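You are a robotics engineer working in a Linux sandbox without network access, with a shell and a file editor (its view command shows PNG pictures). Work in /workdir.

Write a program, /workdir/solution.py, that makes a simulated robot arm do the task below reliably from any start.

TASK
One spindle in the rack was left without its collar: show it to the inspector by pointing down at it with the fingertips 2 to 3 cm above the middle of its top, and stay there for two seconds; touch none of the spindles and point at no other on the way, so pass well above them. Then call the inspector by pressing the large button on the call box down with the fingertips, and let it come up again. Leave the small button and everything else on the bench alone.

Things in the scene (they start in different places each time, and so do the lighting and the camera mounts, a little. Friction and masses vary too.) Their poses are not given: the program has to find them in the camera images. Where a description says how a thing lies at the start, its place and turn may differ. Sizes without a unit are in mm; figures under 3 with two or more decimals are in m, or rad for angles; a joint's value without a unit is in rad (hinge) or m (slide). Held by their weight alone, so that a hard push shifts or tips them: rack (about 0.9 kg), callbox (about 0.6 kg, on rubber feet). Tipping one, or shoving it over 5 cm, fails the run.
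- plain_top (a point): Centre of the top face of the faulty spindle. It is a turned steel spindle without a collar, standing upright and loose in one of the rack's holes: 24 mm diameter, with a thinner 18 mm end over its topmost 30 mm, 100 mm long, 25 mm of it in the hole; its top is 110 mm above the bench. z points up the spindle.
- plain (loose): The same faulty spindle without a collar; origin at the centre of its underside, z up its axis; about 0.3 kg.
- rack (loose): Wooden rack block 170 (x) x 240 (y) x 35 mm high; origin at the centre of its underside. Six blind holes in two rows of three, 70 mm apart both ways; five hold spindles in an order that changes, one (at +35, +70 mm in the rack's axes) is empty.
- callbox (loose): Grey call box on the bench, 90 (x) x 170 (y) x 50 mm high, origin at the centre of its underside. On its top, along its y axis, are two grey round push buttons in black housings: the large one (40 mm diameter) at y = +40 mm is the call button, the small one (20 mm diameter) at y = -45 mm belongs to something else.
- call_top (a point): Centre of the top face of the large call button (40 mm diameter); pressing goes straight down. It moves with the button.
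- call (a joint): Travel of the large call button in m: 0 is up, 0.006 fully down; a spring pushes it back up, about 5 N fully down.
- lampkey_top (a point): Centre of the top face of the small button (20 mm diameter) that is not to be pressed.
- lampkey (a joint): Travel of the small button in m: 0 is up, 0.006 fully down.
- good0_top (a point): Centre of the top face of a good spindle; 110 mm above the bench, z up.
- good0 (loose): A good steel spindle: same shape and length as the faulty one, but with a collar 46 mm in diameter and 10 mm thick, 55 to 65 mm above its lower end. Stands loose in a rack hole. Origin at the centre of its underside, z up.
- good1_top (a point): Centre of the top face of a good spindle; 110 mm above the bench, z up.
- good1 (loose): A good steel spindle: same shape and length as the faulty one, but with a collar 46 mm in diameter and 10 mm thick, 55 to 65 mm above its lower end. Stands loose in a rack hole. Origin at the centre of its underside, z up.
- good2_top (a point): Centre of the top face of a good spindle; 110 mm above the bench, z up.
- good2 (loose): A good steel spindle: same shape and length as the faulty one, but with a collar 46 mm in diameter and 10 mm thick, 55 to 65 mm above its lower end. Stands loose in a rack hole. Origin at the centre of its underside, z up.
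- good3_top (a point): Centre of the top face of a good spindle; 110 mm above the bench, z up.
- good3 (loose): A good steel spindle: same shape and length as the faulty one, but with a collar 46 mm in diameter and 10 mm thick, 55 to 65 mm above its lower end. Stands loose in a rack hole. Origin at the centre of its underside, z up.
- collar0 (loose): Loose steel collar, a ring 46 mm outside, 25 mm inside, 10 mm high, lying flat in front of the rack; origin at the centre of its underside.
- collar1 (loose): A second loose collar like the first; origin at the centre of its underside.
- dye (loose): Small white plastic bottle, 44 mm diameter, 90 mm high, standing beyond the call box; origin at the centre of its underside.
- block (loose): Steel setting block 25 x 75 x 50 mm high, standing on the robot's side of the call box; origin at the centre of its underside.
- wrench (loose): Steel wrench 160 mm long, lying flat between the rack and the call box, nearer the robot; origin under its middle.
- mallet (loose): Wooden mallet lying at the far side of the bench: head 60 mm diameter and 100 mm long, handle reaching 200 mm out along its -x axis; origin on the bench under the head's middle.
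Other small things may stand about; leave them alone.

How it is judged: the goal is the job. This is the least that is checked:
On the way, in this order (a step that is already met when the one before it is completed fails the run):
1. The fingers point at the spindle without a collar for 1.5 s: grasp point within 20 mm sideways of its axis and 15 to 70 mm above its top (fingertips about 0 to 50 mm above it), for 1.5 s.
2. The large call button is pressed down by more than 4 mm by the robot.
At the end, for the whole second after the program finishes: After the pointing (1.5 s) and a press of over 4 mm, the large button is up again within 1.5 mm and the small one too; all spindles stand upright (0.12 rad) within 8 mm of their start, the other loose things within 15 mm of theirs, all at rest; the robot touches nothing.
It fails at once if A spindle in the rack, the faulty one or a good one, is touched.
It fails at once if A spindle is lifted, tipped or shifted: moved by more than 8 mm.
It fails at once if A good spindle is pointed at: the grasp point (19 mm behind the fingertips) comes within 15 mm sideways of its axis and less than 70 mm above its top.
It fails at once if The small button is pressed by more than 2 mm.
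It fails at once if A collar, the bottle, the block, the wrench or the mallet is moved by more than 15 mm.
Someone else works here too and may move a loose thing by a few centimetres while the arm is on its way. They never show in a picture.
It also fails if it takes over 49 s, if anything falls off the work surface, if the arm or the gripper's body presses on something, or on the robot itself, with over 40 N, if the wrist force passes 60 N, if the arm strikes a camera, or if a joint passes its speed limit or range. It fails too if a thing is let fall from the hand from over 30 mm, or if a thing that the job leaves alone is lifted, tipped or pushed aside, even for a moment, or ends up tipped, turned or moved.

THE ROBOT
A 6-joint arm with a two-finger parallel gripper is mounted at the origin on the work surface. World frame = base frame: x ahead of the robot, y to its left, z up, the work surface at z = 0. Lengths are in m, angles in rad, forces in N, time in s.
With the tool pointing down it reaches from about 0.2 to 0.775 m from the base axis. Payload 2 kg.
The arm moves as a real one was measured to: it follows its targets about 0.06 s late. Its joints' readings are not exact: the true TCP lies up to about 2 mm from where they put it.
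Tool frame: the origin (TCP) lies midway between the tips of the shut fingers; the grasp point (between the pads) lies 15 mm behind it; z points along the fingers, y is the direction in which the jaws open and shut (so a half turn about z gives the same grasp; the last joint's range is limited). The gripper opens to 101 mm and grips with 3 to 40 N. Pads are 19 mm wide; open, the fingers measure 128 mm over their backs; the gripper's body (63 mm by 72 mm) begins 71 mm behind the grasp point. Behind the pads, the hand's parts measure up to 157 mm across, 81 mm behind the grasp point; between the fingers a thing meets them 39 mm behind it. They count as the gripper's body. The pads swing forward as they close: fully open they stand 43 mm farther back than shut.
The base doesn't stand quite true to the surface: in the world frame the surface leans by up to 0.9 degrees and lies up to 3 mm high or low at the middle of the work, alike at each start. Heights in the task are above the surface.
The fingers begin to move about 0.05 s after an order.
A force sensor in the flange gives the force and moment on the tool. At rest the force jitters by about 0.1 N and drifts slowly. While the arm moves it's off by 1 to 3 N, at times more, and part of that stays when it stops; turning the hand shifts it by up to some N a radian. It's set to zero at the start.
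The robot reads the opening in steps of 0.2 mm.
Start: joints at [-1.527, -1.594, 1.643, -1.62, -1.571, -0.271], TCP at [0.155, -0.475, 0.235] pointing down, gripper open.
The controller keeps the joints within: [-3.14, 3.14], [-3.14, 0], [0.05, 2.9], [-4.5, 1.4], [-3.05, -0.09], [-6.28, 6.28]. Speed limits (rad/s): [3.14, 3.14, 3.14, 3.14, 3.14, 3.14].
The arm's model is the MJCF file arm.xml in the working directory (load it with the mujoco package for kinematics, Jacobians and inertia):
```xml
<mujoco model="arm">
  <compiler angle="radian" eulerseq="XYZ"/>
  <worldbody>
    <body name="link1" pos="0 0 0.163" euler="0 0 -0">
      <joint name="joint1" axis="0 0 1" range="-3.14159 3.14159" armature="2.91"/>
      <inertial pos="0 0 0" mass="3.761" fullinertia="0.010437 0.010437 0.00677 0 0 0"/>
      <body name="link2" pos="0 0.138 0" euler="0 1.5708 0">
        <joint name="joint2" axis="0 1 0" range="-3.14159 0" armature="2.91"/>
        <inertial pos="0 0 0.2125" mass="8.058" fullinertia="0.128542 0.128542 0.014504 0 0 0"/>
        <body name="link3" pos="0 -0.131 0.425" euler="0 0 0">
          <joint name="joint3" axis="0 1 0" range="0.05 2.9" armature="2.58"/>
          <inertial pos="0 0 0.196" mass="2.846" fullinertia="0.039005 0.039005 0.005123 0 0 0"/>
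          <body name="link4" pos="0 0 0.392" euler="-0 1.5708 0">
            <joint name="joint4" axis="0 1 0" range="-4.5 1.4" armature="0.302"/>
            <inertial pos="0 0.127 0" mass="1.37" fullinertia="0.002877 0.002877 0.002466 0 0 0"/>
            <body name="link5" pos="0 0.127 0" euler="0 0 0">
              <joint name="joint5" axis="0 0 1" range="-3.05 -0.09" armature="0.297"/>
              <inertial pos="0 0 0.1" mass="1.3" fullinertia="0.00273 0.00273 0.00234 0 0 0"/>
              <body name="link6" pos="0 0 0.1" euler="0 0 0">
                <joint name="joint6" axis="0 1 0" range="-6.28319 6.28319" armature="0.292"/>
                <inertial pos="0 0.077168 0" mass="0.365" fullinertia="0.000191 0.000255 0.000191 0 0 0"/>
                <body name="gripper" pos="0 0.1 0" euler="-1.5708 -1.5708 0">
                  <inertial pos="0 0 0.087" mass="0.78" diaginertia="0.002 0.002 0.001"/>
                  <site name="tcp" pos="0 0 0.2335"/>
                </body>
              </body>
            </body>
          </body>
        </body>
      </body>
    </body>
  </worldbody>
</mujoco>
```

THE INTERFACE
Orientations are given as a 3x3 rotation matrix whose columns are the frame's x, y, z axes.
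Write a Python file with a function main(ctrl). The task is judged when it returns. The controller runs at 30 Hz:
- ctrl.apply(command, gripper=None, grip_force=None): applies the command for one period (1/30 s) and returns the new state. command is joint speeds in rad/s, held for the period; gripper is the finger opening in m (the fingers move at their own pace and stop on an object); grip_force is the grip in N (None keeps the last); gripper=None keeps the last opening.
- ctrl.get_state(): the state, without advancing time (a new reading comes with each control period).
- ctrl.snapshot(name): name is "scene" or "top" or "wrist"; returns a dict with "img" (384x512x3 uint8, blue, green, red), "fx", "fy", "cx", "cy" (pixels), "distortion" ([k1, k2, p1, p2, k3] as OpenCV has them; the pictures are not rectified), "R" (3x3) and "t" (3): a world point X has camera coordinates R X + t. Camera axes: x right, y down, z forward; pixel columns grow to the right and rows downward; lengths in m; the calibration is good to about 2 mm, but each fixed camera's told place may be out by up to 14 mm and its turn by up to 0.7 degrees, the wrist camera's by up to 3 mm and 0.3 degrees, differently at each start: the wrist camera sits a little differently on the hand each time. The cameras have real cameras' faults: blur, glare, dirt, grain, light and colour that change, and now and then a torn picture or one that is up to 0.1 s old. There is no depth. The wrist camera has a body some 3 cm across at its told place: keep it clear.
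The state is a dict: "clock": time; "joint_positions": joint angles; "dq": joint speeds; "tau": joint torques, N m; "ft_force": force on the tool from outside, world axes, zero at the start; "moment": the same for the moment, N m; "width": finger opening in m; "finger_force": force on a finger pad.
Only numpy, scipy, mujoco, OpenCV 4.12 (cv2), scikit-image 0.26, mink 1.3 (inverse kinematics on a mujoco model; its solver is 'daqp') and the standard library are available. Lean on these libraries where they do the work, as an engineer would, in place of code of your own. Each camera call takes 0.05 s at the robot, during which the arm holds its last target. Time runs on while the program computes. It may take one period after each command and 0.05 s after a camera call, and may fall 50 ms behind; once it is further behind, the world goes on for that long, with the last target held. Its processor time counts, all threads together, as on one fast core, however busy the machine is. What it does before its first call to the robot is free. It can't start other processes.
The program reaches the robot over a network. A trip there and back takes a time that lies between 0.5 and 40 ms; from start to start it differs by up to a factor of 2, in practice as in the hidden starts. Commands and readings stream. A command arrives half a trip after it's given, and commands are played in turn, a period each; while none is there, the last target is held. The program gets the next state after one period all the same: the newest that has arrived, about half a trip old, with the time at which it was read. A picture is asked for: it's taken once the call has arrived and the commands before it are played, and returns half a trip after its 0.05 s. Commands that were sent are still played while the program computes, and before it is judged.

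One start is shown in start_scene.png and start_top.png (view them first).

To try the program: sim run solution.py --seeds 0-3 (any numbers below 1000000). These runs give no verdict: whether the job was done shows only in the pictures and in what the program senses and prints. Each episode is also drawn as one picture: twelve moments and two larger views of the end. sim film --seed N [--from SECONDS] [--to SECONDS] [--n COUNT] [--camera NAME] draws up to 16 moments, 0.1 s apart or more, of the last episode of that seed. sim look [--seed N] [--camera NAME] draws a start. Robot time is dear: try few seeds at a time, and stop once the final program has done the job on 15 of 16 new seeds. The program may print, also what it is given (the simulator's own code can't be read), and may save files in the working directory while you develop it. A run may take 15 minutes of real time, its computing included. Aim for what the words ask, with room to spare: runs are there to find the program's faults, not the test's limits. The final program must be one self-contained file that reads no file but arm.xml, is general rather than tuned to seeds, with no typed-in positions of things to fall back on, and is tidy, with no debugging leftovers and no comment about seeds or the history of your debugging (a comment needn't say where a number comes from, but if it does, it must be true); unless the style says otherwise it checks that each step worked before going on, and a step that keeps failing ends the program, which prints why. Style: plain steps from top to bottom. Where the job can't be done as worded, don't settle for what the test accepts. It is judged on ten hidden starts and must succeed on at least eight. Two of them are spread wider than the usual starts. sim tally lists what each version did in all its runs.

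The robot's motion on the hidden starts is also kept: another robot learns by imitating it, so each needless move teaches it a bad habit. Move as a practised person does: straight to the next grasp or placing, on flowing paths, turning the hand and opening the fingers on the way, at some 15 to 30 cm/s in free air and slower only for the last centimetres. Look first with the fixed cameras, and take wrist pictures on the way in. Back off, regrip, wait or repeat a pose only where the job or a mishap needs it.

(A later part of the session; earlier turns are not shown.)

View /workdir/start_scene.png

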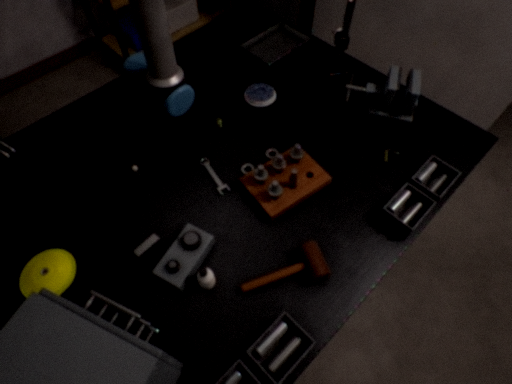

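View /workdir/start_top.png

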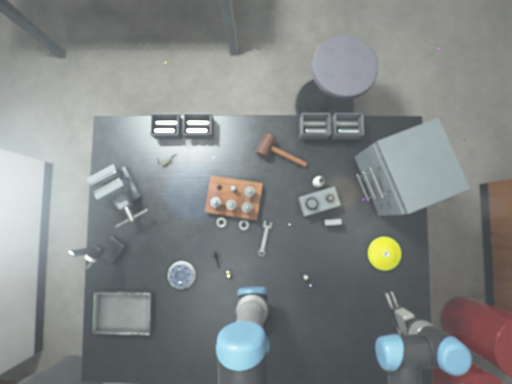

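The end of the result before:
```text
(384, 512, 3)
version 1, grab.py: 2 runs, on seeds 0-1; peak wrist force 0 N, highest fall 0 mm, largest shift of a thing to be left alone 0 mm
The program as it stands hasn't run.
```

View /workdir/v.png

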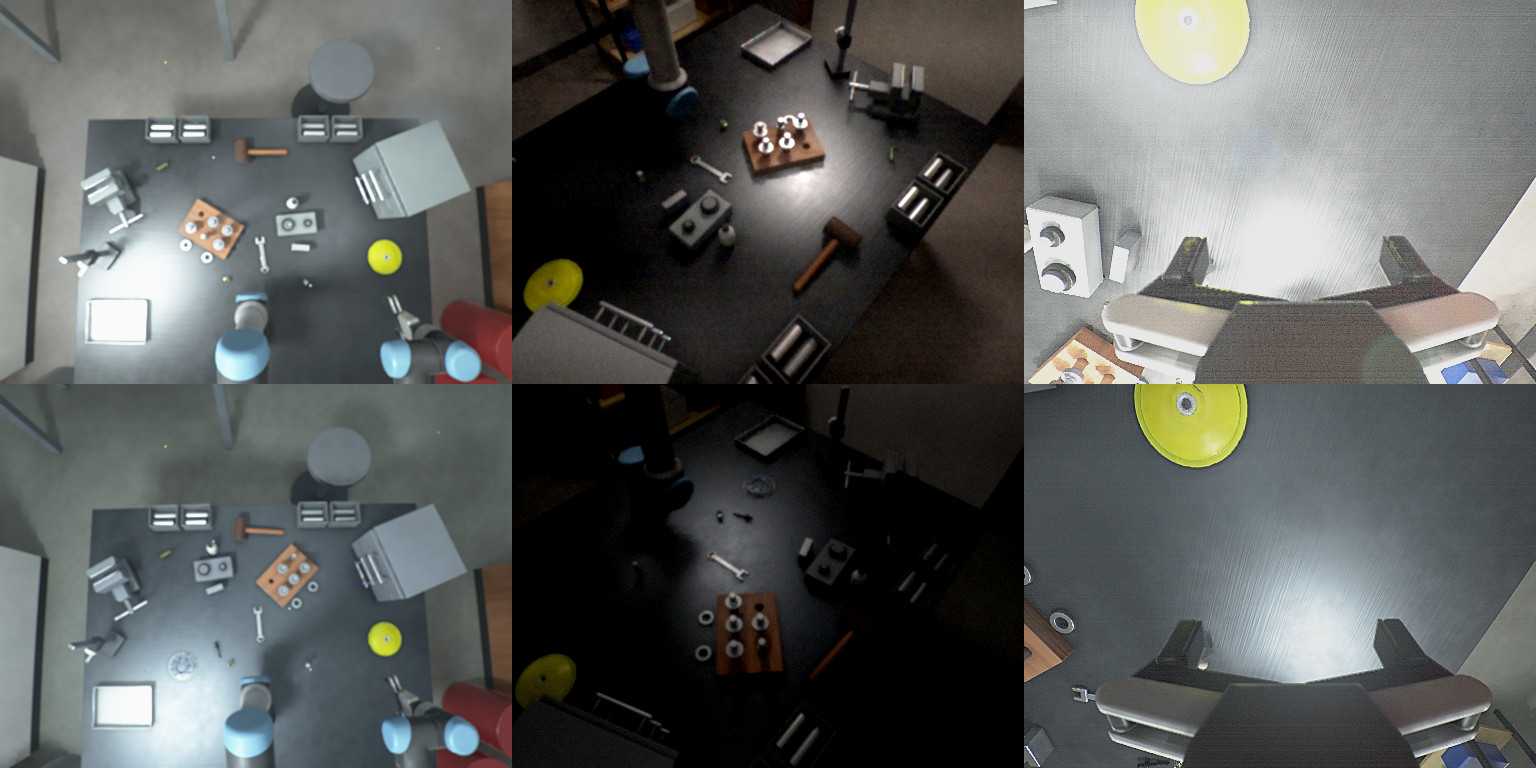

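```bash
cd /workdir; mkdir -p looks; for s in $(seq 2 41); do p=$(sim look --seed $s --camera top | awk '{print $2}'); mv $p looks/top_$s.png; done; python -c "
import cv2,numpy as np
ims=[cv2.imread('looks/top_%d.png'%s)[110:290,140:380] for s in range(2,42)]
for k in range(2):
  a=[cv2.resize(i,None,fx=1.6,fy=1.6,interpolation=cv2.INTER_CUBIC) for i in ims[k*20:k*20+20]]
  cv2.imwrite('v%d.png'%k,np.vstack([np.hstack(a[i:i+5]) for i in range(0,20,5)]))
"
```

View /workdir/v0.png

View /workdir/v1.png

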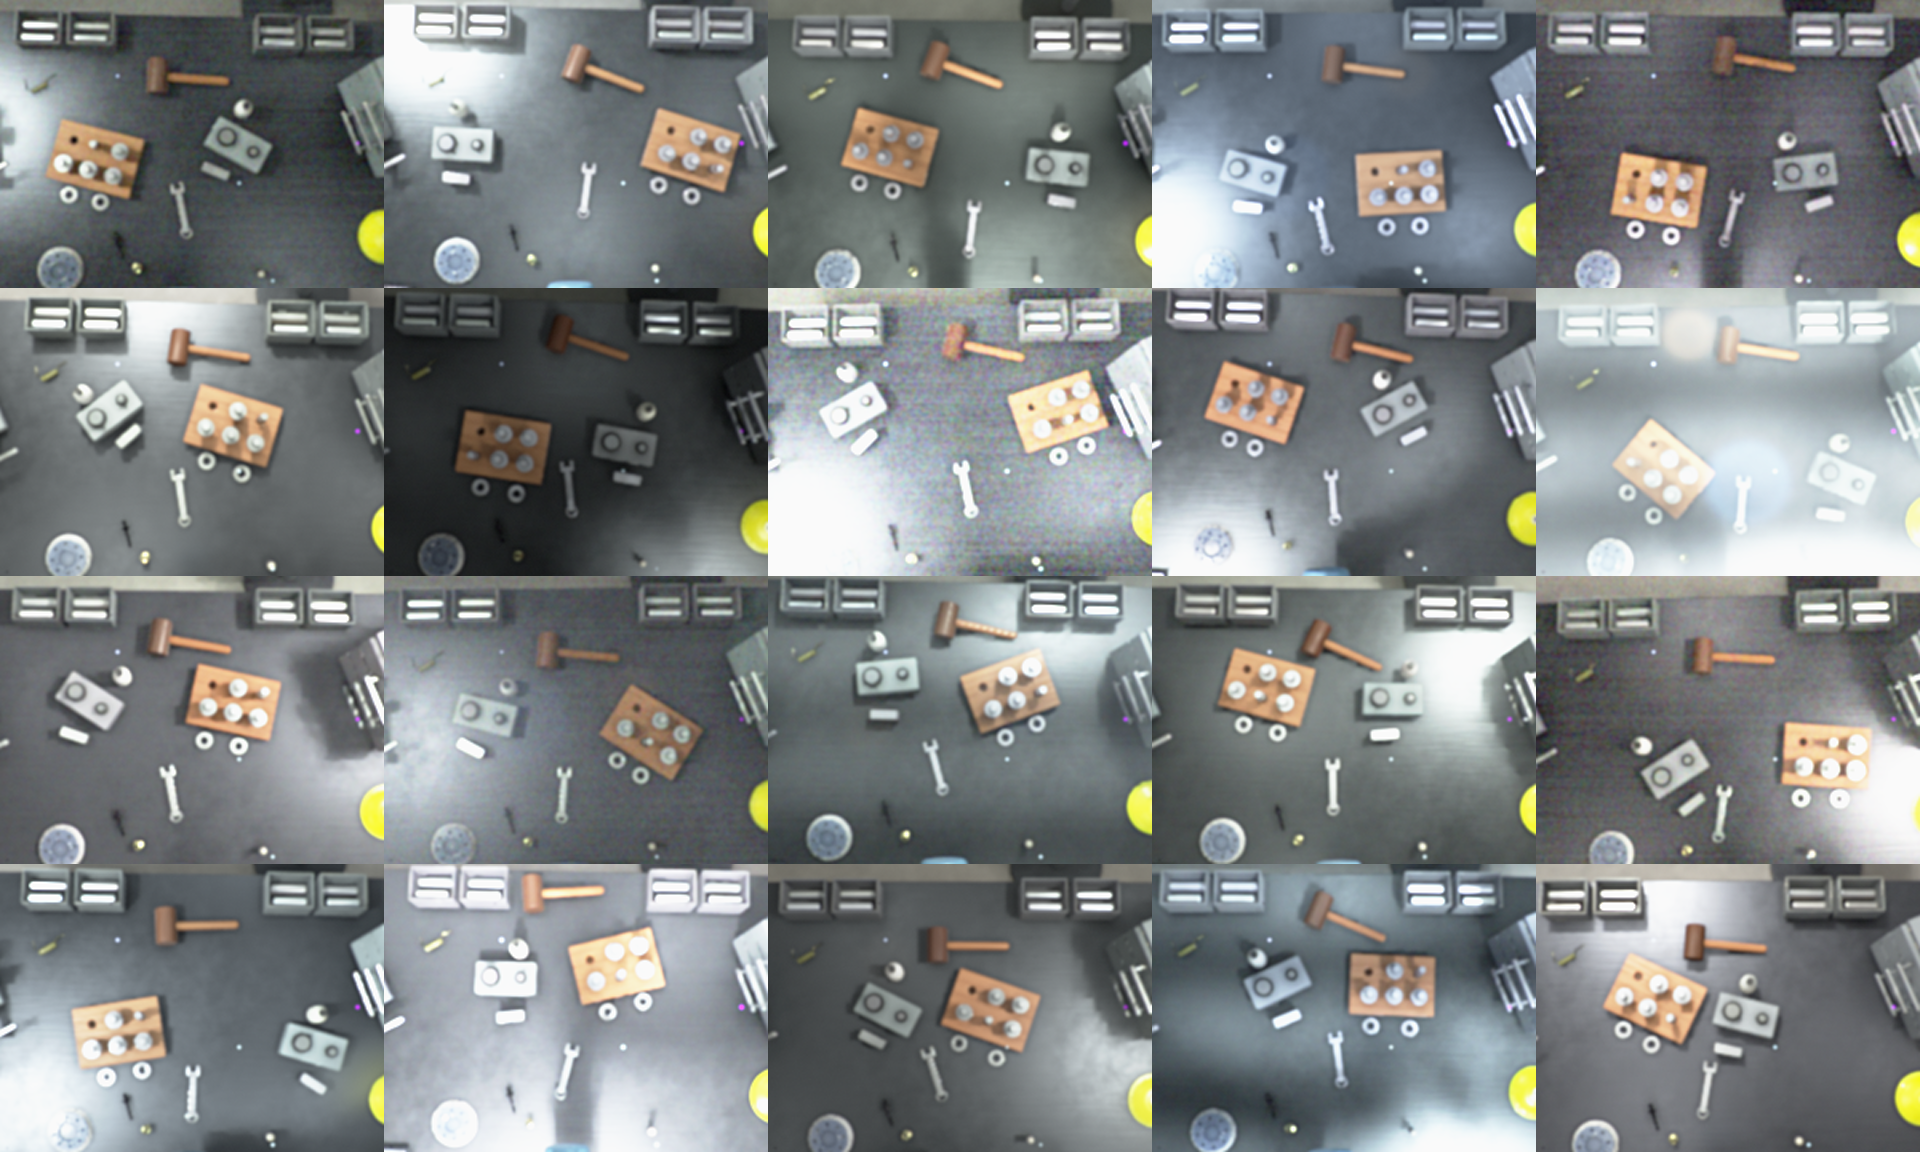

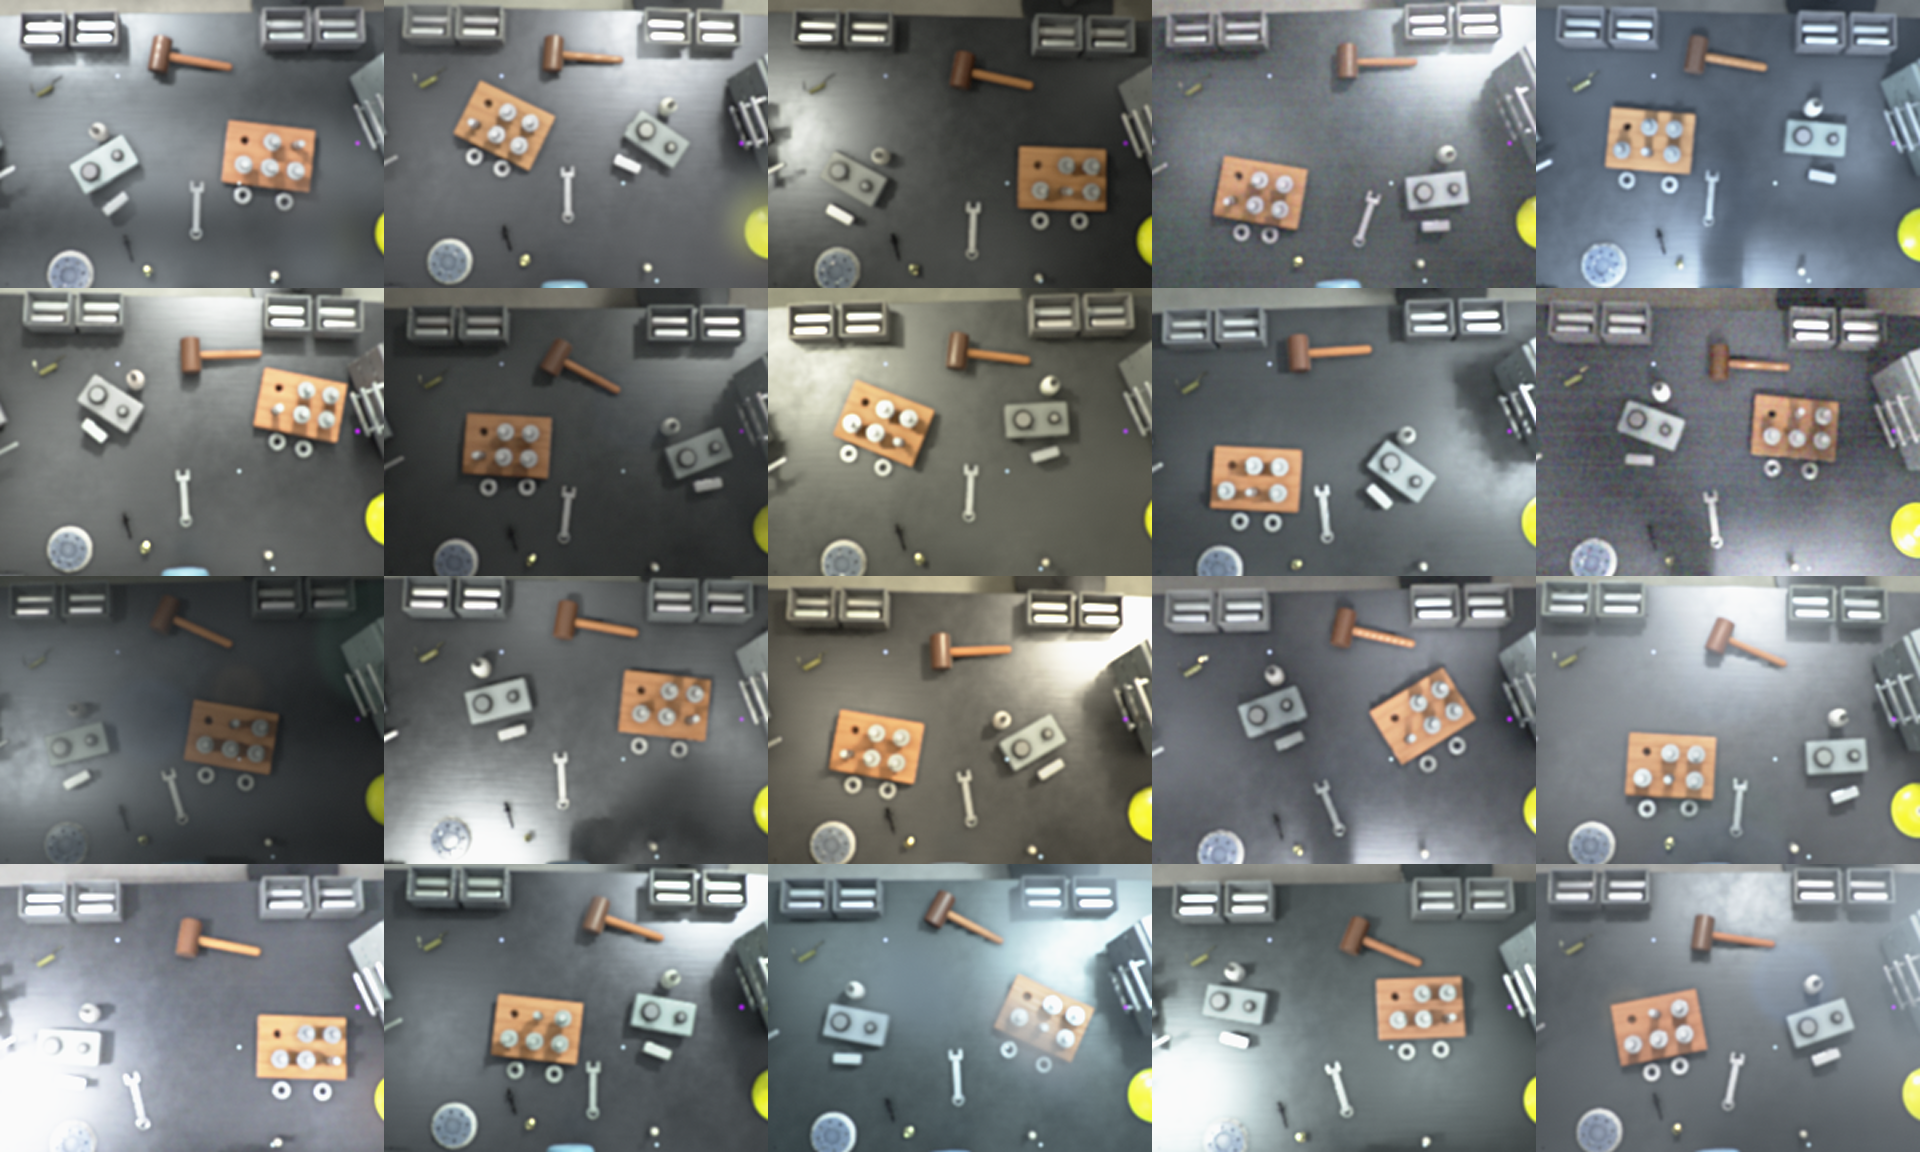

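```bash
cd /workdir; cat > devlib.py <<'E'
import pickle, numpy as np, mujoco, mink, os, time
from scipy.spatial.transform import Rotation as Rot
DT=1/30
M=mujoco.MjModel.from_xml_path('arm.xml')
class Arm:
    def __init__(s,ctrl):
        s.c=ctrl; s.cfg=mink.Configuration(M); s.m=mink.Configuration(M)
        s.task=mink.FrameTask('tcp','site',1.,1.); s.st=ctrl.get_state(); s.cfg.update(s.st['joint_positions'])
        T=s.cfg.get_transform_frame_to_world('tcp','site'); s.p=T.translation().copy(); R=T.rotation().as_matrix()
        s.yaw=np.arctan2(R[1,0],R[0,0]); s.log=[]
    def tcp(s):
        s.m.update(s.st['joint_positions']); return s.m.get_transform_frame_to_world('tcp','site').translation().copy()
    def step(s,p,yaw):
        R=Rot.from_euler('xz',[np.pi,yaw]).as_matrix()
        s.task.set_target(mink.SE3.from_rotation_and_translation(mink.SO3.from_matrix(R),np.array(p,float)))
        q0=s.cfg.q.copy()
        for _ in range(2): s.cfg.integrate_inplace(mink.solve_ik(s.cfg,[s.task],DT,'daqp',1e-6),DT)
        s.st=s.c.apply((s.cfg.q-q0)/DT,gripper=0.,grip_force=20); s.p=np.array(p,float); s.yaw=yaw
        s.log.append(np.r_[s.st['clock'],s.p,s.tcp(),s.st['ft_force'],s.st['width']])
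    def go(s,p,yaw=None,v=.25):
        p=np.array(p,float); p0=s.p.copy(); y0=s.yaw; yaw=y0 if yaw is None else yaw
        n=int(max(.5,np.linalg.norm(p-p0)/v*1.3)/DT)
        for u in np.arange(1,n+1)/n:
            b=u*u*(3-2*u); s.step(p0+(p-p0)*b,y0+(yaw-y0)*b)
    def wait(s,t):
        for _ in range(int(t/DT)): s.step(s.p,s.yaw)
    def probe(s,zmin,v=.006,F=3):
        s.wait(.3); f0=np.mean([l[9] for l in s.log[-4:]])
        while s.p[2]>zmin and s.st['ft_force'][2]-f0<F: s.step(s.p-[0,0,v*DT],s.yaw)
        print('probe',s.tcp().round(4),s.p.round(4),round(s.st['ft_force'][2]-f0,2))
E
cat devlib.py > cal.py; cat >> cal.py <<'E'
def main(ctrl):
    a=Arm(ctrl); print(a.yaw,a.p); pics=[]
    y0=a.yaw-np.arctan2(a.p[1],a.p[0]); 
    Y=0.
    def pic():
        a.wait(.2); pics.append((a.tcp(),a.yaw,ctrl.snapshot('wrist')))
    def pr(x,y):
        a.go([x,y,.2],Y); a.go([x,y,.012]); a.probe(-.012); a.go([x,y,.2])
    pr(.35,-.38)
    a.go([.48,-.15,.2]); pic(); a.go([.48,-.15,.13]); pic(); a.go([.48,-.15,.09]); pic(); a.go([.56,-.15,.14]); pic(); a.go([.56,-.15,.2])
    pr(.65,-.33); pr(.62,0.0)
    a.go([.45,.19,.24]); pic(); a.go([.45,.19,.18]); pic(); a.go([.45,.19,.2])
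    pr(.65,.35); pr(.3,.40)
    pickle.dump((pics,np.array(a.log)),open('data/cal0.pkl','wb'))
E
python - <<'E'
import pickle,numpy as np,mujoco,glob
d=pickle.load(open(sorted(glob.glob('data/g*'))[0],'rb'))
m=mujoco.MjModel.from_xml_path('arm.xml'); D=mujoco.MjData(m); D.qpos[:]=d['s']['joint_positions']; mujoco.mj_forward(m,D)
R=D.site_xmat[0].reshape(3,3); p=D.site_xpos[0]; c=d['wrist'][0]
print(R,p, R.T@(-c['R'].T@c['t']-p), c['R']@R)
E
```

```text
[[ 3.09633913e-01 -9.50855846e-01 -7.84393138e-06]
 [-9.50855846e-01 -3.09633913e-01  1.43613117e-05]
 [-1.60842844e-05  3.01169887e-06 -1.00000000e+00]] [ 0.1548167  -0.47541574  0.23498283] [ 0.09182143 -0.00859617 -0.17357869] [[-1.42596570e-04  9.99999542e-01  9.46121547e-04]
 [-9.15063378e-01  2.51095491e-04 -4.03309994e-01]
 [-4.03310047e-01 -9.23271800e-04  9.15062923e-01]]
```

```bash
cd /workdir; sim run cal.py --seeds 0; python - <<'E'
import pickle,numpy as np,cv2
pics,log=pickle.load(open('data/cal0.pkl','rb'))
ims=[p[2]['img'] for p in pics]
cv2.imwrite('v.png',np.vstack([np.hstack(ims[:3]),np.hstack(ims[3:])]))
E
```

View /workdir/v.png

```text
seed 0: ran (38.23 s)
  peaks (forces smoothed over 0.04 s; joint_speed as a share of its limit): {'wrist_N': 8.95, 'joint_speed': 0.34}
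  printed:
    -1.255988326760791 [ 0.1548167  -0.47541574  0.23498283]
    probe [ 0.35   -0.3801 -0.0022] [ 0.35   -0.38   -0.0026] 10.04
    probe [ 0.65   -0.33   -0.0025] [ 0.65  -0.33  -0.003] 6.26
    probe [ 0.62   -0.     -0.0015] [ 0.62    0.     -0.0018] 6.99
    probe [ 6.5e-01  3.5e-01 -1.0e-04] [ 6.5e-01  3.5e-01 -4.0e-04] 3.61
    probe [0.3    0.4    0.0007] [0.3    0.4    0.0004] 7.15
seed 0 drawn, picture: /workdir/pics/film_3_0.png
1 run
```

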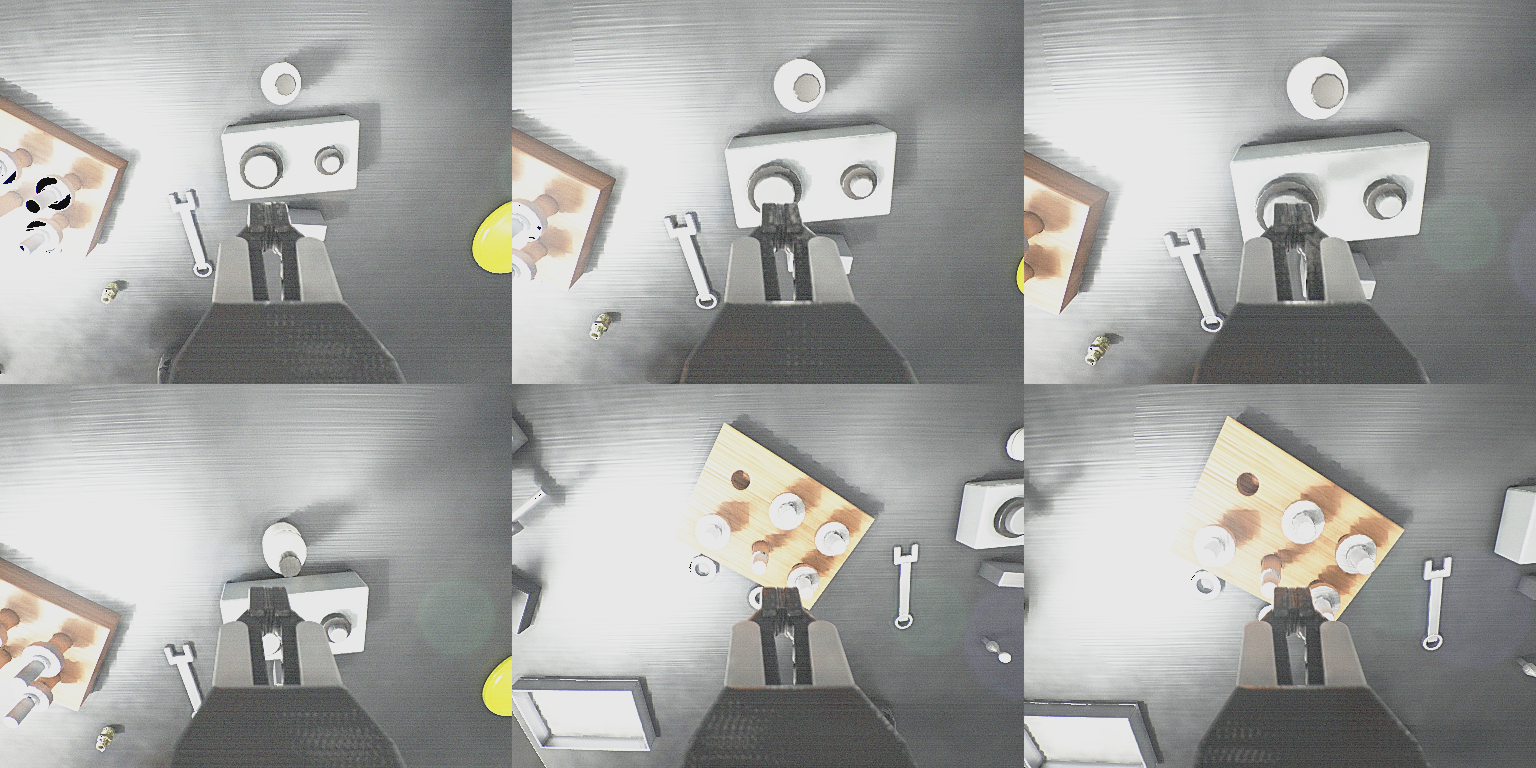

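```bash
cd /workdir; python - <<'E'
import pickle,numpy as np,cv2
pics,log=pickle.load(open('data/cal0.pkl','rb'))
ims=[p[2]['img'] for p in pics]
z=lambda i:cv2.resize(i,None,fx=4,fy=4,interpolation=cv2.INTER_CUBIC)
cv2.imwrite('v.png',np.vstack([np.hstack([z(ims[0][100:250,200:420]),z(ims[1][100:250,200:420])]),np.hstack([z(ims[2][100:250,200:420]),z(ims[5][90:240,160:380])])]))
for p in pics:
    c=p[2]; print(p[0].round(4),(-c['R'].T@c['t']-p[0]).round(4))
print(log[::12][:30].round(3))
E
```

View /workdir/v.png

View /workdir/pics/film_3_0.png

```text
[ 0.48 -0.15  0.2 ] [0.0918 0.0086 0.1736]
[ 0.48   -0.15    0.1299] [0.0918 0.0086 0.1736]
[ 0.48 -0.15  0.09] [0.0918 0.0086 0.1736]
[ 0.5601 -0.15    0.14  ] [0.0918 0.0086 0.1736]
[0.45 0.19 0.24] [0.0918 0.0087 0.1736]
[0.45 0.19 0.18] [0.0918 0.0086 0.1736]
[[ 3.3000e-02  1.5500e-01 -4.7500e-01  2.3500e-01  1.5500e-01 -4.7500e-01
   2.3500e-01  1.0000e-01 -1.4400e-01  1.0500e-01  1.0100e-01]
 [ 4.3300e-01  2.1900e-01 -4.4400e-01  2.2400e-01  2.0600e-01 -4.5100e-01
   2.2600e-01 -3.4000e+00 -1.2070e+00  1.2070e+00  5.9000e-02]
 [ 8.3300e-01  3.1600e-01 -3.9700e-01  2.0600e-01  3.0400e-01 -4.0200e-01
   2.0800e-01 -8.4200e+00 -2.7440e+00  2.5100e-01  3.0000e-03]
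 [ 1.2330e+00  3.5000e-01 -3.8000e-01  1.9400e-01  3.5000e-01 -3.8000e-01
   1.9800e-01 -7.5760e+00 -3.4700e+00  8.4800e-01 -0.0000e+00]
 [ 1.6330e+00  3.5000e-01 -3.8000e-01  1.0100e-01  3.5000e-01 -3.8000e-01
   1.1700e-01 -7.2610e+00 -3.4860e+00  1.8160e+00 -0.0000e+00]
 [ 2.0330e+00  3.5000e-01 -3.8000e-01  1.5000e-02  3.5000e-01 -3.8000e-01
   2.0000e-02 -6.6140e+00 -2.8270e+00 -8.6500e-01 -0.0000e+00]
 [ 2.4330e+00  3.5000e-01 -3.8000e-01  1.2000e-02  3.5000e-01 -3.8000e-01
   1.2000e-02 -8.0070e+00 -3.2360e+00 -2.3800e-01 -0.0000e+00]
 [ 2.8330e+00  3.5000e-01 -3.8000e-01  9.0000e-03  3.5000e-01 -3.8000e-01
   1.0000e-02 -7.5420e+00 -3.2870e+00 -6.8000e-02 -0.0000e+00]
 [ 3.2330e+00  3.5000e-01 -3.8000e-01  7.0000e-03  3.5000e-01 -3.8000e-01
   7.0000e-03 -7.3160e+00 -3.7310e+00 -4.0300e-01 -0.0000e+00]
 [ 3.6330e+00  3.5000e-01 -3.8000e-01  5.0000e-03  3.5000e-01 -3.8000e-01
   5.0000e-03 -8.1300e+00 -3.4980e+00 -4.9100e-01 -0.0000e+00]
 [ 4.0330e+00  3.5000e-01 -3.8000e-01  2.0000e-03  3.5000e-01 -3.8000e-01
   3.0000e-03 -8.1700e+00 -3.1270e+00  3.6000e-01 -0.0000e+00]
 [ 4.4330e+00  3.5000e-01 -3.8000e-01 -0.0000e+00  3.5000e-01 -3.8000e-01
   0.0000e+00 -7.9430e+00 -3.1580e+00 -1.3000e-01 -0.0000e+00]
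 [ 4.8330e+00  3.5000e-01 -3.8000e-01 -3.0000e-03  3.5000e-01 -3.8000e-01
  -2.0000e-03 -9.9550e+00 -3.8700e-01  9.7560e+00  0.0000e+00]
 [ 5.2330e+00  3.5000e-01 -3.8000e-01  6.5000e-02  3.5000e-01 -3.8000e-01
   5.0000e-02 -7.0380e+00 -4.8440e+00 -1.1760e+00 -0.0000e+00]
 [ 5.6330e+00  3.5000e-01 -3.8000e-01  1.7400e-01  3.5000e-01 -3.8000e-01
   1.6100e-01 -9.1430e+00 -2.6080e+00  1.2800e-01 -0.0000e+00]
 [ 6.0330e+00  3.5500e-01 -3.7100e-01  2.0000e-01  3.5300e-01 -3.7600e-01
   2.0000e-01 -8.0000e+00 -4.3060e+00 -2.0000e-02 -0.0000e+00]
 [ 6.4330e+00  3.9900e-01 -2.9400e-01  2.0000e-01  3.9100e-01 -3.0700e-01
   2.0000e-01 -9.0670e+00 -4.1350e+00 -9.0200e-01 -0.0000e+00]
 [ 6.8330e+00  4.5300e-01 -1.9800e-01  2.0000e-01  4.4600e-01 -2.1000e-01
   2.0000e-01 -6.8060e+00 -4.3210e+00  5.2400e-01 -0.0000e+00]
 [ 7.2330e+00  4.8000e-01 -1.5000e-01  2.0000e-01  4.7900e-01 -1.5100e-01
   2.0000e-01 -7.1570e+00 -1.8840e+00 -5.1300e-01 -0.0000e+00]
 [ 7.6830e+00  4.8000e-01 -1.5000e-01  1.7500e-01  4.8000e-01 -1.5000e-01
   1.8600e-01 -9.0700e+00 -3.4910e+00  1.3730e+00 -0.0000e+00]
 [ 8.0830e+00  4.8000e-01 -1.5000e-01  1.3000e-01  4.8000e-01 -1.5000e-01
   1.3000e-01 -7.3110e+00 -3.1070e+00  1.2200e-01 -0.0000e+00]
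 [ 8.5330e+00  4.8000e-01 -1.5000e-01  1.0400e-01  4.8000e-01 -1.5000e-01
   1.1100e-01 -7.6140e+00 -2.5900e+00 -4.3500e-01 -0.0000e+00]
 [ 8.9330e+00  4.8000e-01 -1.5000e-01  9.0000e-02  4.8000e-01 -1.5000e-01
   9.0000e-02 -7.9160e+00 -3.3500e+00  5.0000e-02 -0.0000e+00]
 [ 9.3830e+00  5.5200e-01 -1.5000e-01  1.3500e-01  5.4200e-01 -1.5000e-01
   1.2900e-01 -7.2620e+00 -3.9830e+00  9.7700e-01 -0.0000e+00]
 [ 9.8330e+00  5.6000e-01 -1.5000e-01  1.4600e-01  5.6000e-01 -1.5000e-01
   1.4200e-01 -7.7080e+00 -3.4370e+00 -1.2250e+00 -0.0000e+00]
 [ 1.0233e+01  5.6000e-01 -1.5000e-01  2.0000e-01  5.6000e-01 -1.5000e-01
   1.9800e-01 -8.7650e+00 -2.8350e+00  9.2300e-01 -0.0000e+00]
 [ 1.0633e+01  5.9000e-01 -2.1000e-01  2.0000e-01  5.8400e-01 -1.9700e-01
   2.0000e-01 -6.4430e+00 -4.9500e+00  5.5000e-02 -0.0000e+00]
 [ 1.1033e+01  6.3800e-01 -3.0700e-01  2.0000e-01  6.3300e-01 -2.9600e-01
   2.0000e-01 -7.0010e+00 -4.8770e+00  4.3400e-01 -0.0000e+00]
 [ 1.1433e+01  6.5000e-01 -3.3000e-01  1.8500e-01  6.5000e-01 -3.3000e-01
   1.9300e-01 -7.3880e+00 -4.0320e+00 -1.2700e-01 -0.0000e+00]
 [ 1.1833e+01  6.5000e-01 -3.3000e-01  8.2000e-02  6.5000e-01 -3.3000e-01
   9.8000e-02 -8.7750e+00 -4.5330e+00 -1.3600e-01 -0.0000e+00]]
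```

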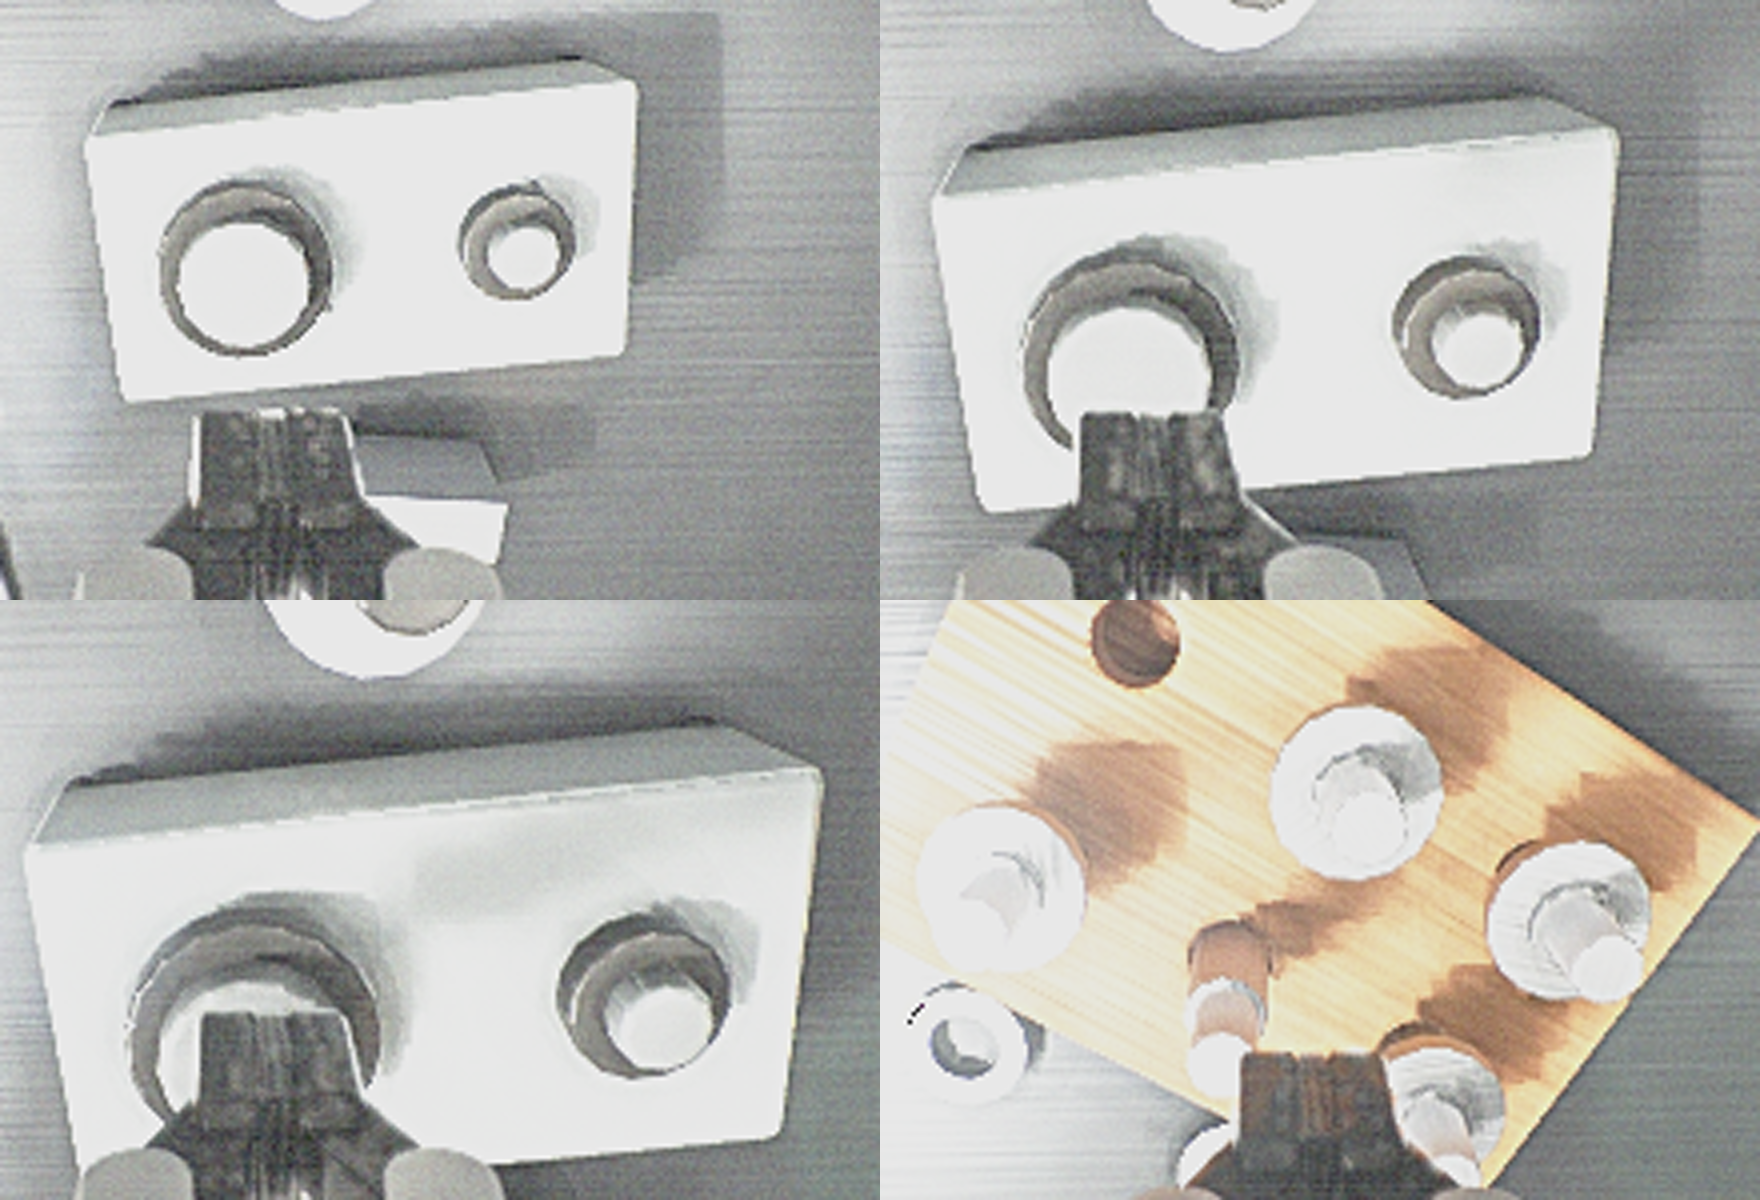

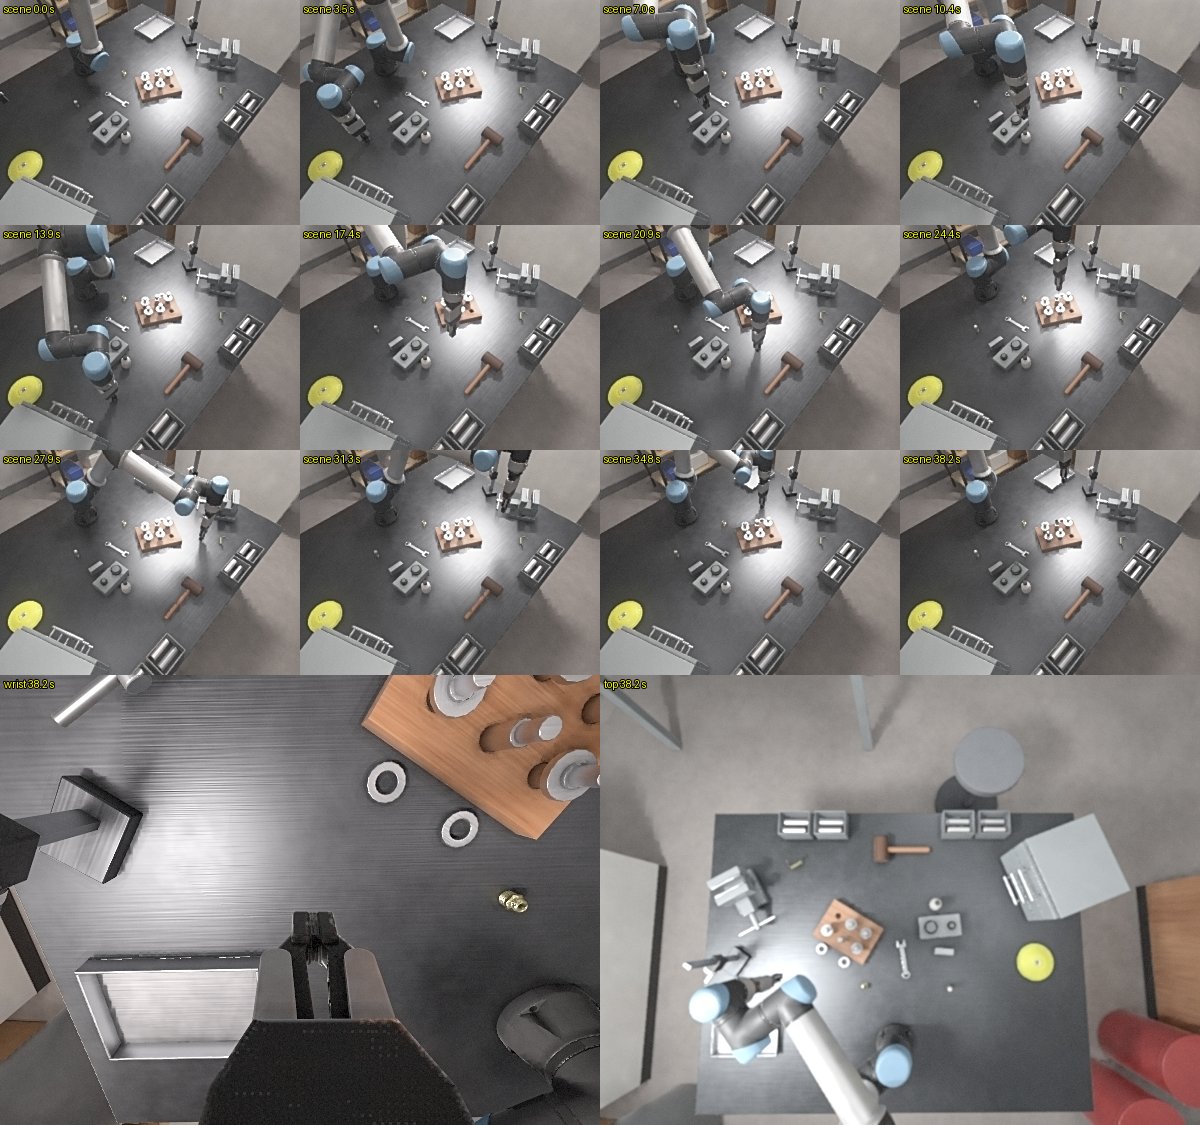

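```bash
cd /workdir; cat > vis.py <<'E'
from collections import namedtuple

import cv2
import numpy as np
from scipy.ndimage import map_coordinates
from scipy.optimize import minimize

cv2.setNumThreads(1)

# The cell: height of the bench at x = y = 0, and its slopes along x and y.
BENCH = (-0.0002, -0.0015, 0.0036)
# What the shut hand hides in a wrist picture (pixels).
HAND = np.array([(238, 196), (298, 196), (305, 226), (336, 234), (353, 296), (425, 383),
                 (145, 383), (205, 296), (209, 234), (236, 226)], np.int32)

RACK_TOP, COLLAR_TOP, SPINDLE_TOP = 0.035, 0.075, 0.110
HOLES = np.array([(-0.035, -0.07), (-0.035, 0.0), (-0.035, 0.07), (0.035, -0.07), (0.035, 0.0)])
EMPTY_HOLE = (0.035, 0.07)
BOX_TOP, HOUSING_TOP, BUTTON_TOP = 0.050, 0.058, 0.068
CALL_BUTTON, SMALL_BUTTON = (0.0, 0.04), (0.0, -0.045)


def bench_z(xy):
    return BENCH[0] + BENCH[1] * xy[0] + BENCH[2] * xy[1]


def place(pose, xy):
    c, s = np.cos(pose[2]), np.sin(pose[2])
    return np.asarray(xy) @ np.array([[c, s], [-s, c]]) + pose[:2]


WARM, LIGHT, EDGE = 0, 1, 2
Outline = namedtuple("Outline", "xy normal low high cue weight")


def outline(xy, normal, low, high, cue, weight):
    n = len(xy)
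    return Outline(xy, normal, *(np.full(n, v) for v in (low, high, cue, weight / n)))


def circle(centre, diameter, *rest):
    a = np.linspace(0, 2 * np.pi, 24, endpoint=False)
    normal = np.c_[np.cos(a), np.sin(a)]
    return outline(centre + normal * diameter / 2, normal, *rest)


def rectangle(size, *rest):
    sides = np.array([(1.0, 0), (0, 1), (-1, 0), (0, -1)])
    normal = np.repeat(sides, 20, axis=0)
    along = np.tile(np.linspace(-0.95, 0.95, 20), 4)[:, None] * normal[:, ::-1]
    return outline((normal + along) * size / 2, normal, *rest)


def join(*parts):
    return Outline(*map(np.concatenate, zip(*parts)))


RACK = join(rectangle((0.17, 0.24), 0.0, RACK_TOP, WARM, 0.35),
            rectangle((0.17, 0.24), RACK_TOP, RACK_TOP, EDGE, 0.2),
            circle(EMPTY_HOLE, 0.026, RACK_TOP, RACK_TOP, LIGHT, -0.15),
            *(circle(h, 0.046, COLLAR_TOP, COLLAR_TOP, WARM, -0.06) for h in HOLES))
def mkbox(D=0.052,d=0.032,HOUSING_TOP=HOUSING_TOP,BUTTON_TOP=BUTTON_TOP):
  return join(rectangle((0.09, 0.17), BOX_TOP, BOX_TOP, EDGE, 0.35),
           circle(CALL_BUTTON, D, BOX_TOP, HOUSING_TOP, LIGHT, -0.25),
           circle(CALL_BUTTON, 0.040, HOUSING_TOP, BUTTON_TOP, LIGHT, 0.15),
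           circle(SMALL_BUTTON, d, BOX_TOP, HOUSING_TOP, LIGHT, -0.17),
           circle(SMALL_BUTTON, 0.020, HOUSING_TOP, BUTTON_TOP, LIGHT, 0.08))
BOX=mkbox()


class View:
    def __init__(self, shot, centre, half, height, step, hand=False):
        R, t = np.asarray(shot["R"]), np.asarray(shot["t"])
        self.eye = -R.T @ t - (0, 0, bench_z(centre))
        self.height, self.step = height, step
        self.corner = np.subtract(centre, half)
        shape = np.ceil(2 * np.asarray(half) / step).astype(int)
        # Grid cell (row, column) -> camera coordinates, as a homography.
        origin = R @ np.r_[self.corner, height + bench_z(centre)] + t
        to_camera = np.c_[R[:, 1] * step, R[:, 0] * step, origin]
        K = np.array([[shot["fx"], 0, shot["cx"]], [0, shot["fy"], shot["cy"]], [0, 0, 1]])
        maps = cv2.initUndistortRectifyMap(K, np.asarray(shot["distortion"]), None, np.linalg.inv(to_camera),
                                           tuple(shape[::-1]), cv2.CV_32FC1)
        clear = np.full(shot["img"].shape[:2], 1, np.uint8)
        if hand:
            cv2.fillPoly(clear, [HAND], 0)
        self.seen = cv2.erode(cv2.remap(clear, *maps, cv2.INTER_NEAREST), np.ones((3, 3))).astype(np.float32)
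        img = cv2.GaussianBlur(shot["img"].astype(np.float32), (0, 0), 0.7)
        self.img=img = cv2.GaussianBlur(cv2.remap(img, *maps, cv2.INTER_LINEAR), (0, 0), 0.7)
        blue, green, red = cv2.split(img)
        self.warmth = (red - blue) / (red + blue + 20)
        warm = self.slope(self.warmth, 0.01)
        light = self.slope(np.log(blue + green + red + 30), 0.015)
        edge = light ** 2
        self.cues = [warm, light, edge]

    def slope(self, channel, floor):
        g = cv2.Sobel(channel, -1, 0, 1, scale=1 / 8) + 1j * cv2.Sobel(channel, -1, 1, 0, scale=1 / 8)
        size = np.abs(g)
        noise = max(floor, 3 * np.median(size[self.seen > 0]))
        return (g * self.seen / np.hypot(size, noise)).astype(np.complex64)

    def cells(self, xy, z):
        scale = (self.eye[2] - self.height) / (self.eye[2] - z)
        return (self.eye[:2] + (xy - self.eye[:2]) * np.reshape(scale, (-1, 1)) - self.corner) / self.step

    def expect(self, model, pose):
        xy, normal = place(pose, model.xy), place((0, 0, pose[2]), model.normal)
        facing = np.sum((self.eye[:2] - xy) * normal, axis=1) > 0
        n = normal[:, 0] + 1j * normal[:, 1]
        return (self.cells(xy, np.where(facing, model.low, model.high)),
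                np.where(model.cue == EDGE, n * n, -n) * model.weight)

    def score(self, model, pose):
        cells, want = self.expect(model, pose)
        total=0
        for c in np.unique(model.cue):
            k=model.cue==c
            total+=np.vdot(want[k],map_coordinates(self.cues[c], cells[k].T, order=1)).real
        seen = map_coordinates(self.seen, cells.T, order=1) @ np.abs(model.weight)
        return total / max(seen, 0.6 * np.abs(model.weight).sum())

    def find(self, model, yaws):
        centre = self.corner + np.array(self.seen.shape) * self.step / 2
        best = []
        for yaw in yaws:
            cells, want = self.expect(model, (*centre, yaw))
            first = cells.min(axis=0).round()
            index = (cells - first).round().astype(int)
            match = 0
            for c in np.unique(model.cue):
                k=model.cue==c
                T = np.zeros(index.max(axis=0) + 1, np.complex64)
                np.add.at(T, tuple(index[k].T), want[k])
                match = match + cv2.matchTemplate(self.cues[c][..., None].view(np.float32), T[..., None].view(np.float32), cv2.TM_CCORR)
            at = np.unravel_index(match.argmax(), match.shape)
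            best.append((match[at], *(centre + (at - first) * self.step), yaw))
        self.best=best
        return self.refine(model, np.array(max(best)[1:]))

    def refine(self, model, pose):
        unit = self.step * np.array([1, 1, 12])
        fit = minimize(lambda d: -self.score(model, pose + d * unit), np.zeros(3), method="Nelder-Mead",
                       options=dict(initial_simplex=np.vstack([np.zeros(3), np.eye(3)]) - 0.25, xatol=0.1, fatol=1e-3, maxfev=80))
        return pose + fit.x * unit, -fit.fun
E
cat > fitg.py <<'E'
from vis import *
import pickle,time
pics,log=pickle.load(open('data/cal0.pkl','rb'))
V=[View(p[2],(.48,-.19),(.16,.18),.055,.001,True) for p in pics[:4]]
for p in pics[:4]:
    t=time.time();v=View(p[2],(.48,-.19),(.15,.17),.055,.002,True); r=v.find(BOX,np.radians(np.arange(-15,16,5)));print(r,time.time()-t)
for p in pics[4:]:
    t=time.time();v=View(p[2],(.46,.19),(.21,.21),.035,.0025,True); print(v.find(RACK,np.radians(-30+np.arange(-16,17,4))),time.time()-t)
p0=v=View(pics[0][2],(.48,-.19),(.15,.17),.055,.002,True).find(BOX,np.radians(np.arange(-15,16,5)))[0]
def f(x): 
    m=mkbox(*(x[:4]/1000)); return -sum(v.score(m,p0+x[4:]*[.001,.001,.01]) for v in V)
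for x0 in ([52,32,58,68],[54,34,60,70],[52,32,56,64]):
    r=minimize(f,np.r_[x0,0,0,0.],method='Powell'); print(r.x.round(1),r.fun)
E
python fitg.py
```

```text
(array([ 0.46723857, -0.18751852,  0.10565685]), np.float64(0.7752764654808001)) 0.04001355171203613
(array([ 0.46757109, -0.18779346,  0.09806182]), np.float64(0.7024771491461637)) 0.0375521183013916
(array([ 0.47268322, -0.18634032,  0.08719246]), np.float64(0.5979598406098642)) 0.035158634185791016
(array([ 0.47091931, -0.18821187,  0.10503867]), np.float64(0.3562443129386684)) 0.035263776779174805
(array([ 0.44925203,  0.19181232, -0.52101201]), np.float64(0.7823745683261173)) 0.06617355346679688
(array([ 0.4489923 ,  0.19187895, -0.5235259 ]), np.float64(0.7861935791433227)) 0.06767892837524414
[53.  32.4 66.9 70.3  1.5  1.   0.2] -3.111545952911515
[53.  32.4 66.9 70.3  1.5  1.   0.2] -3.111600909983245
[53.  32.4 66.9 70.3  1.6  1.   0.2] -3.111651633534799
```

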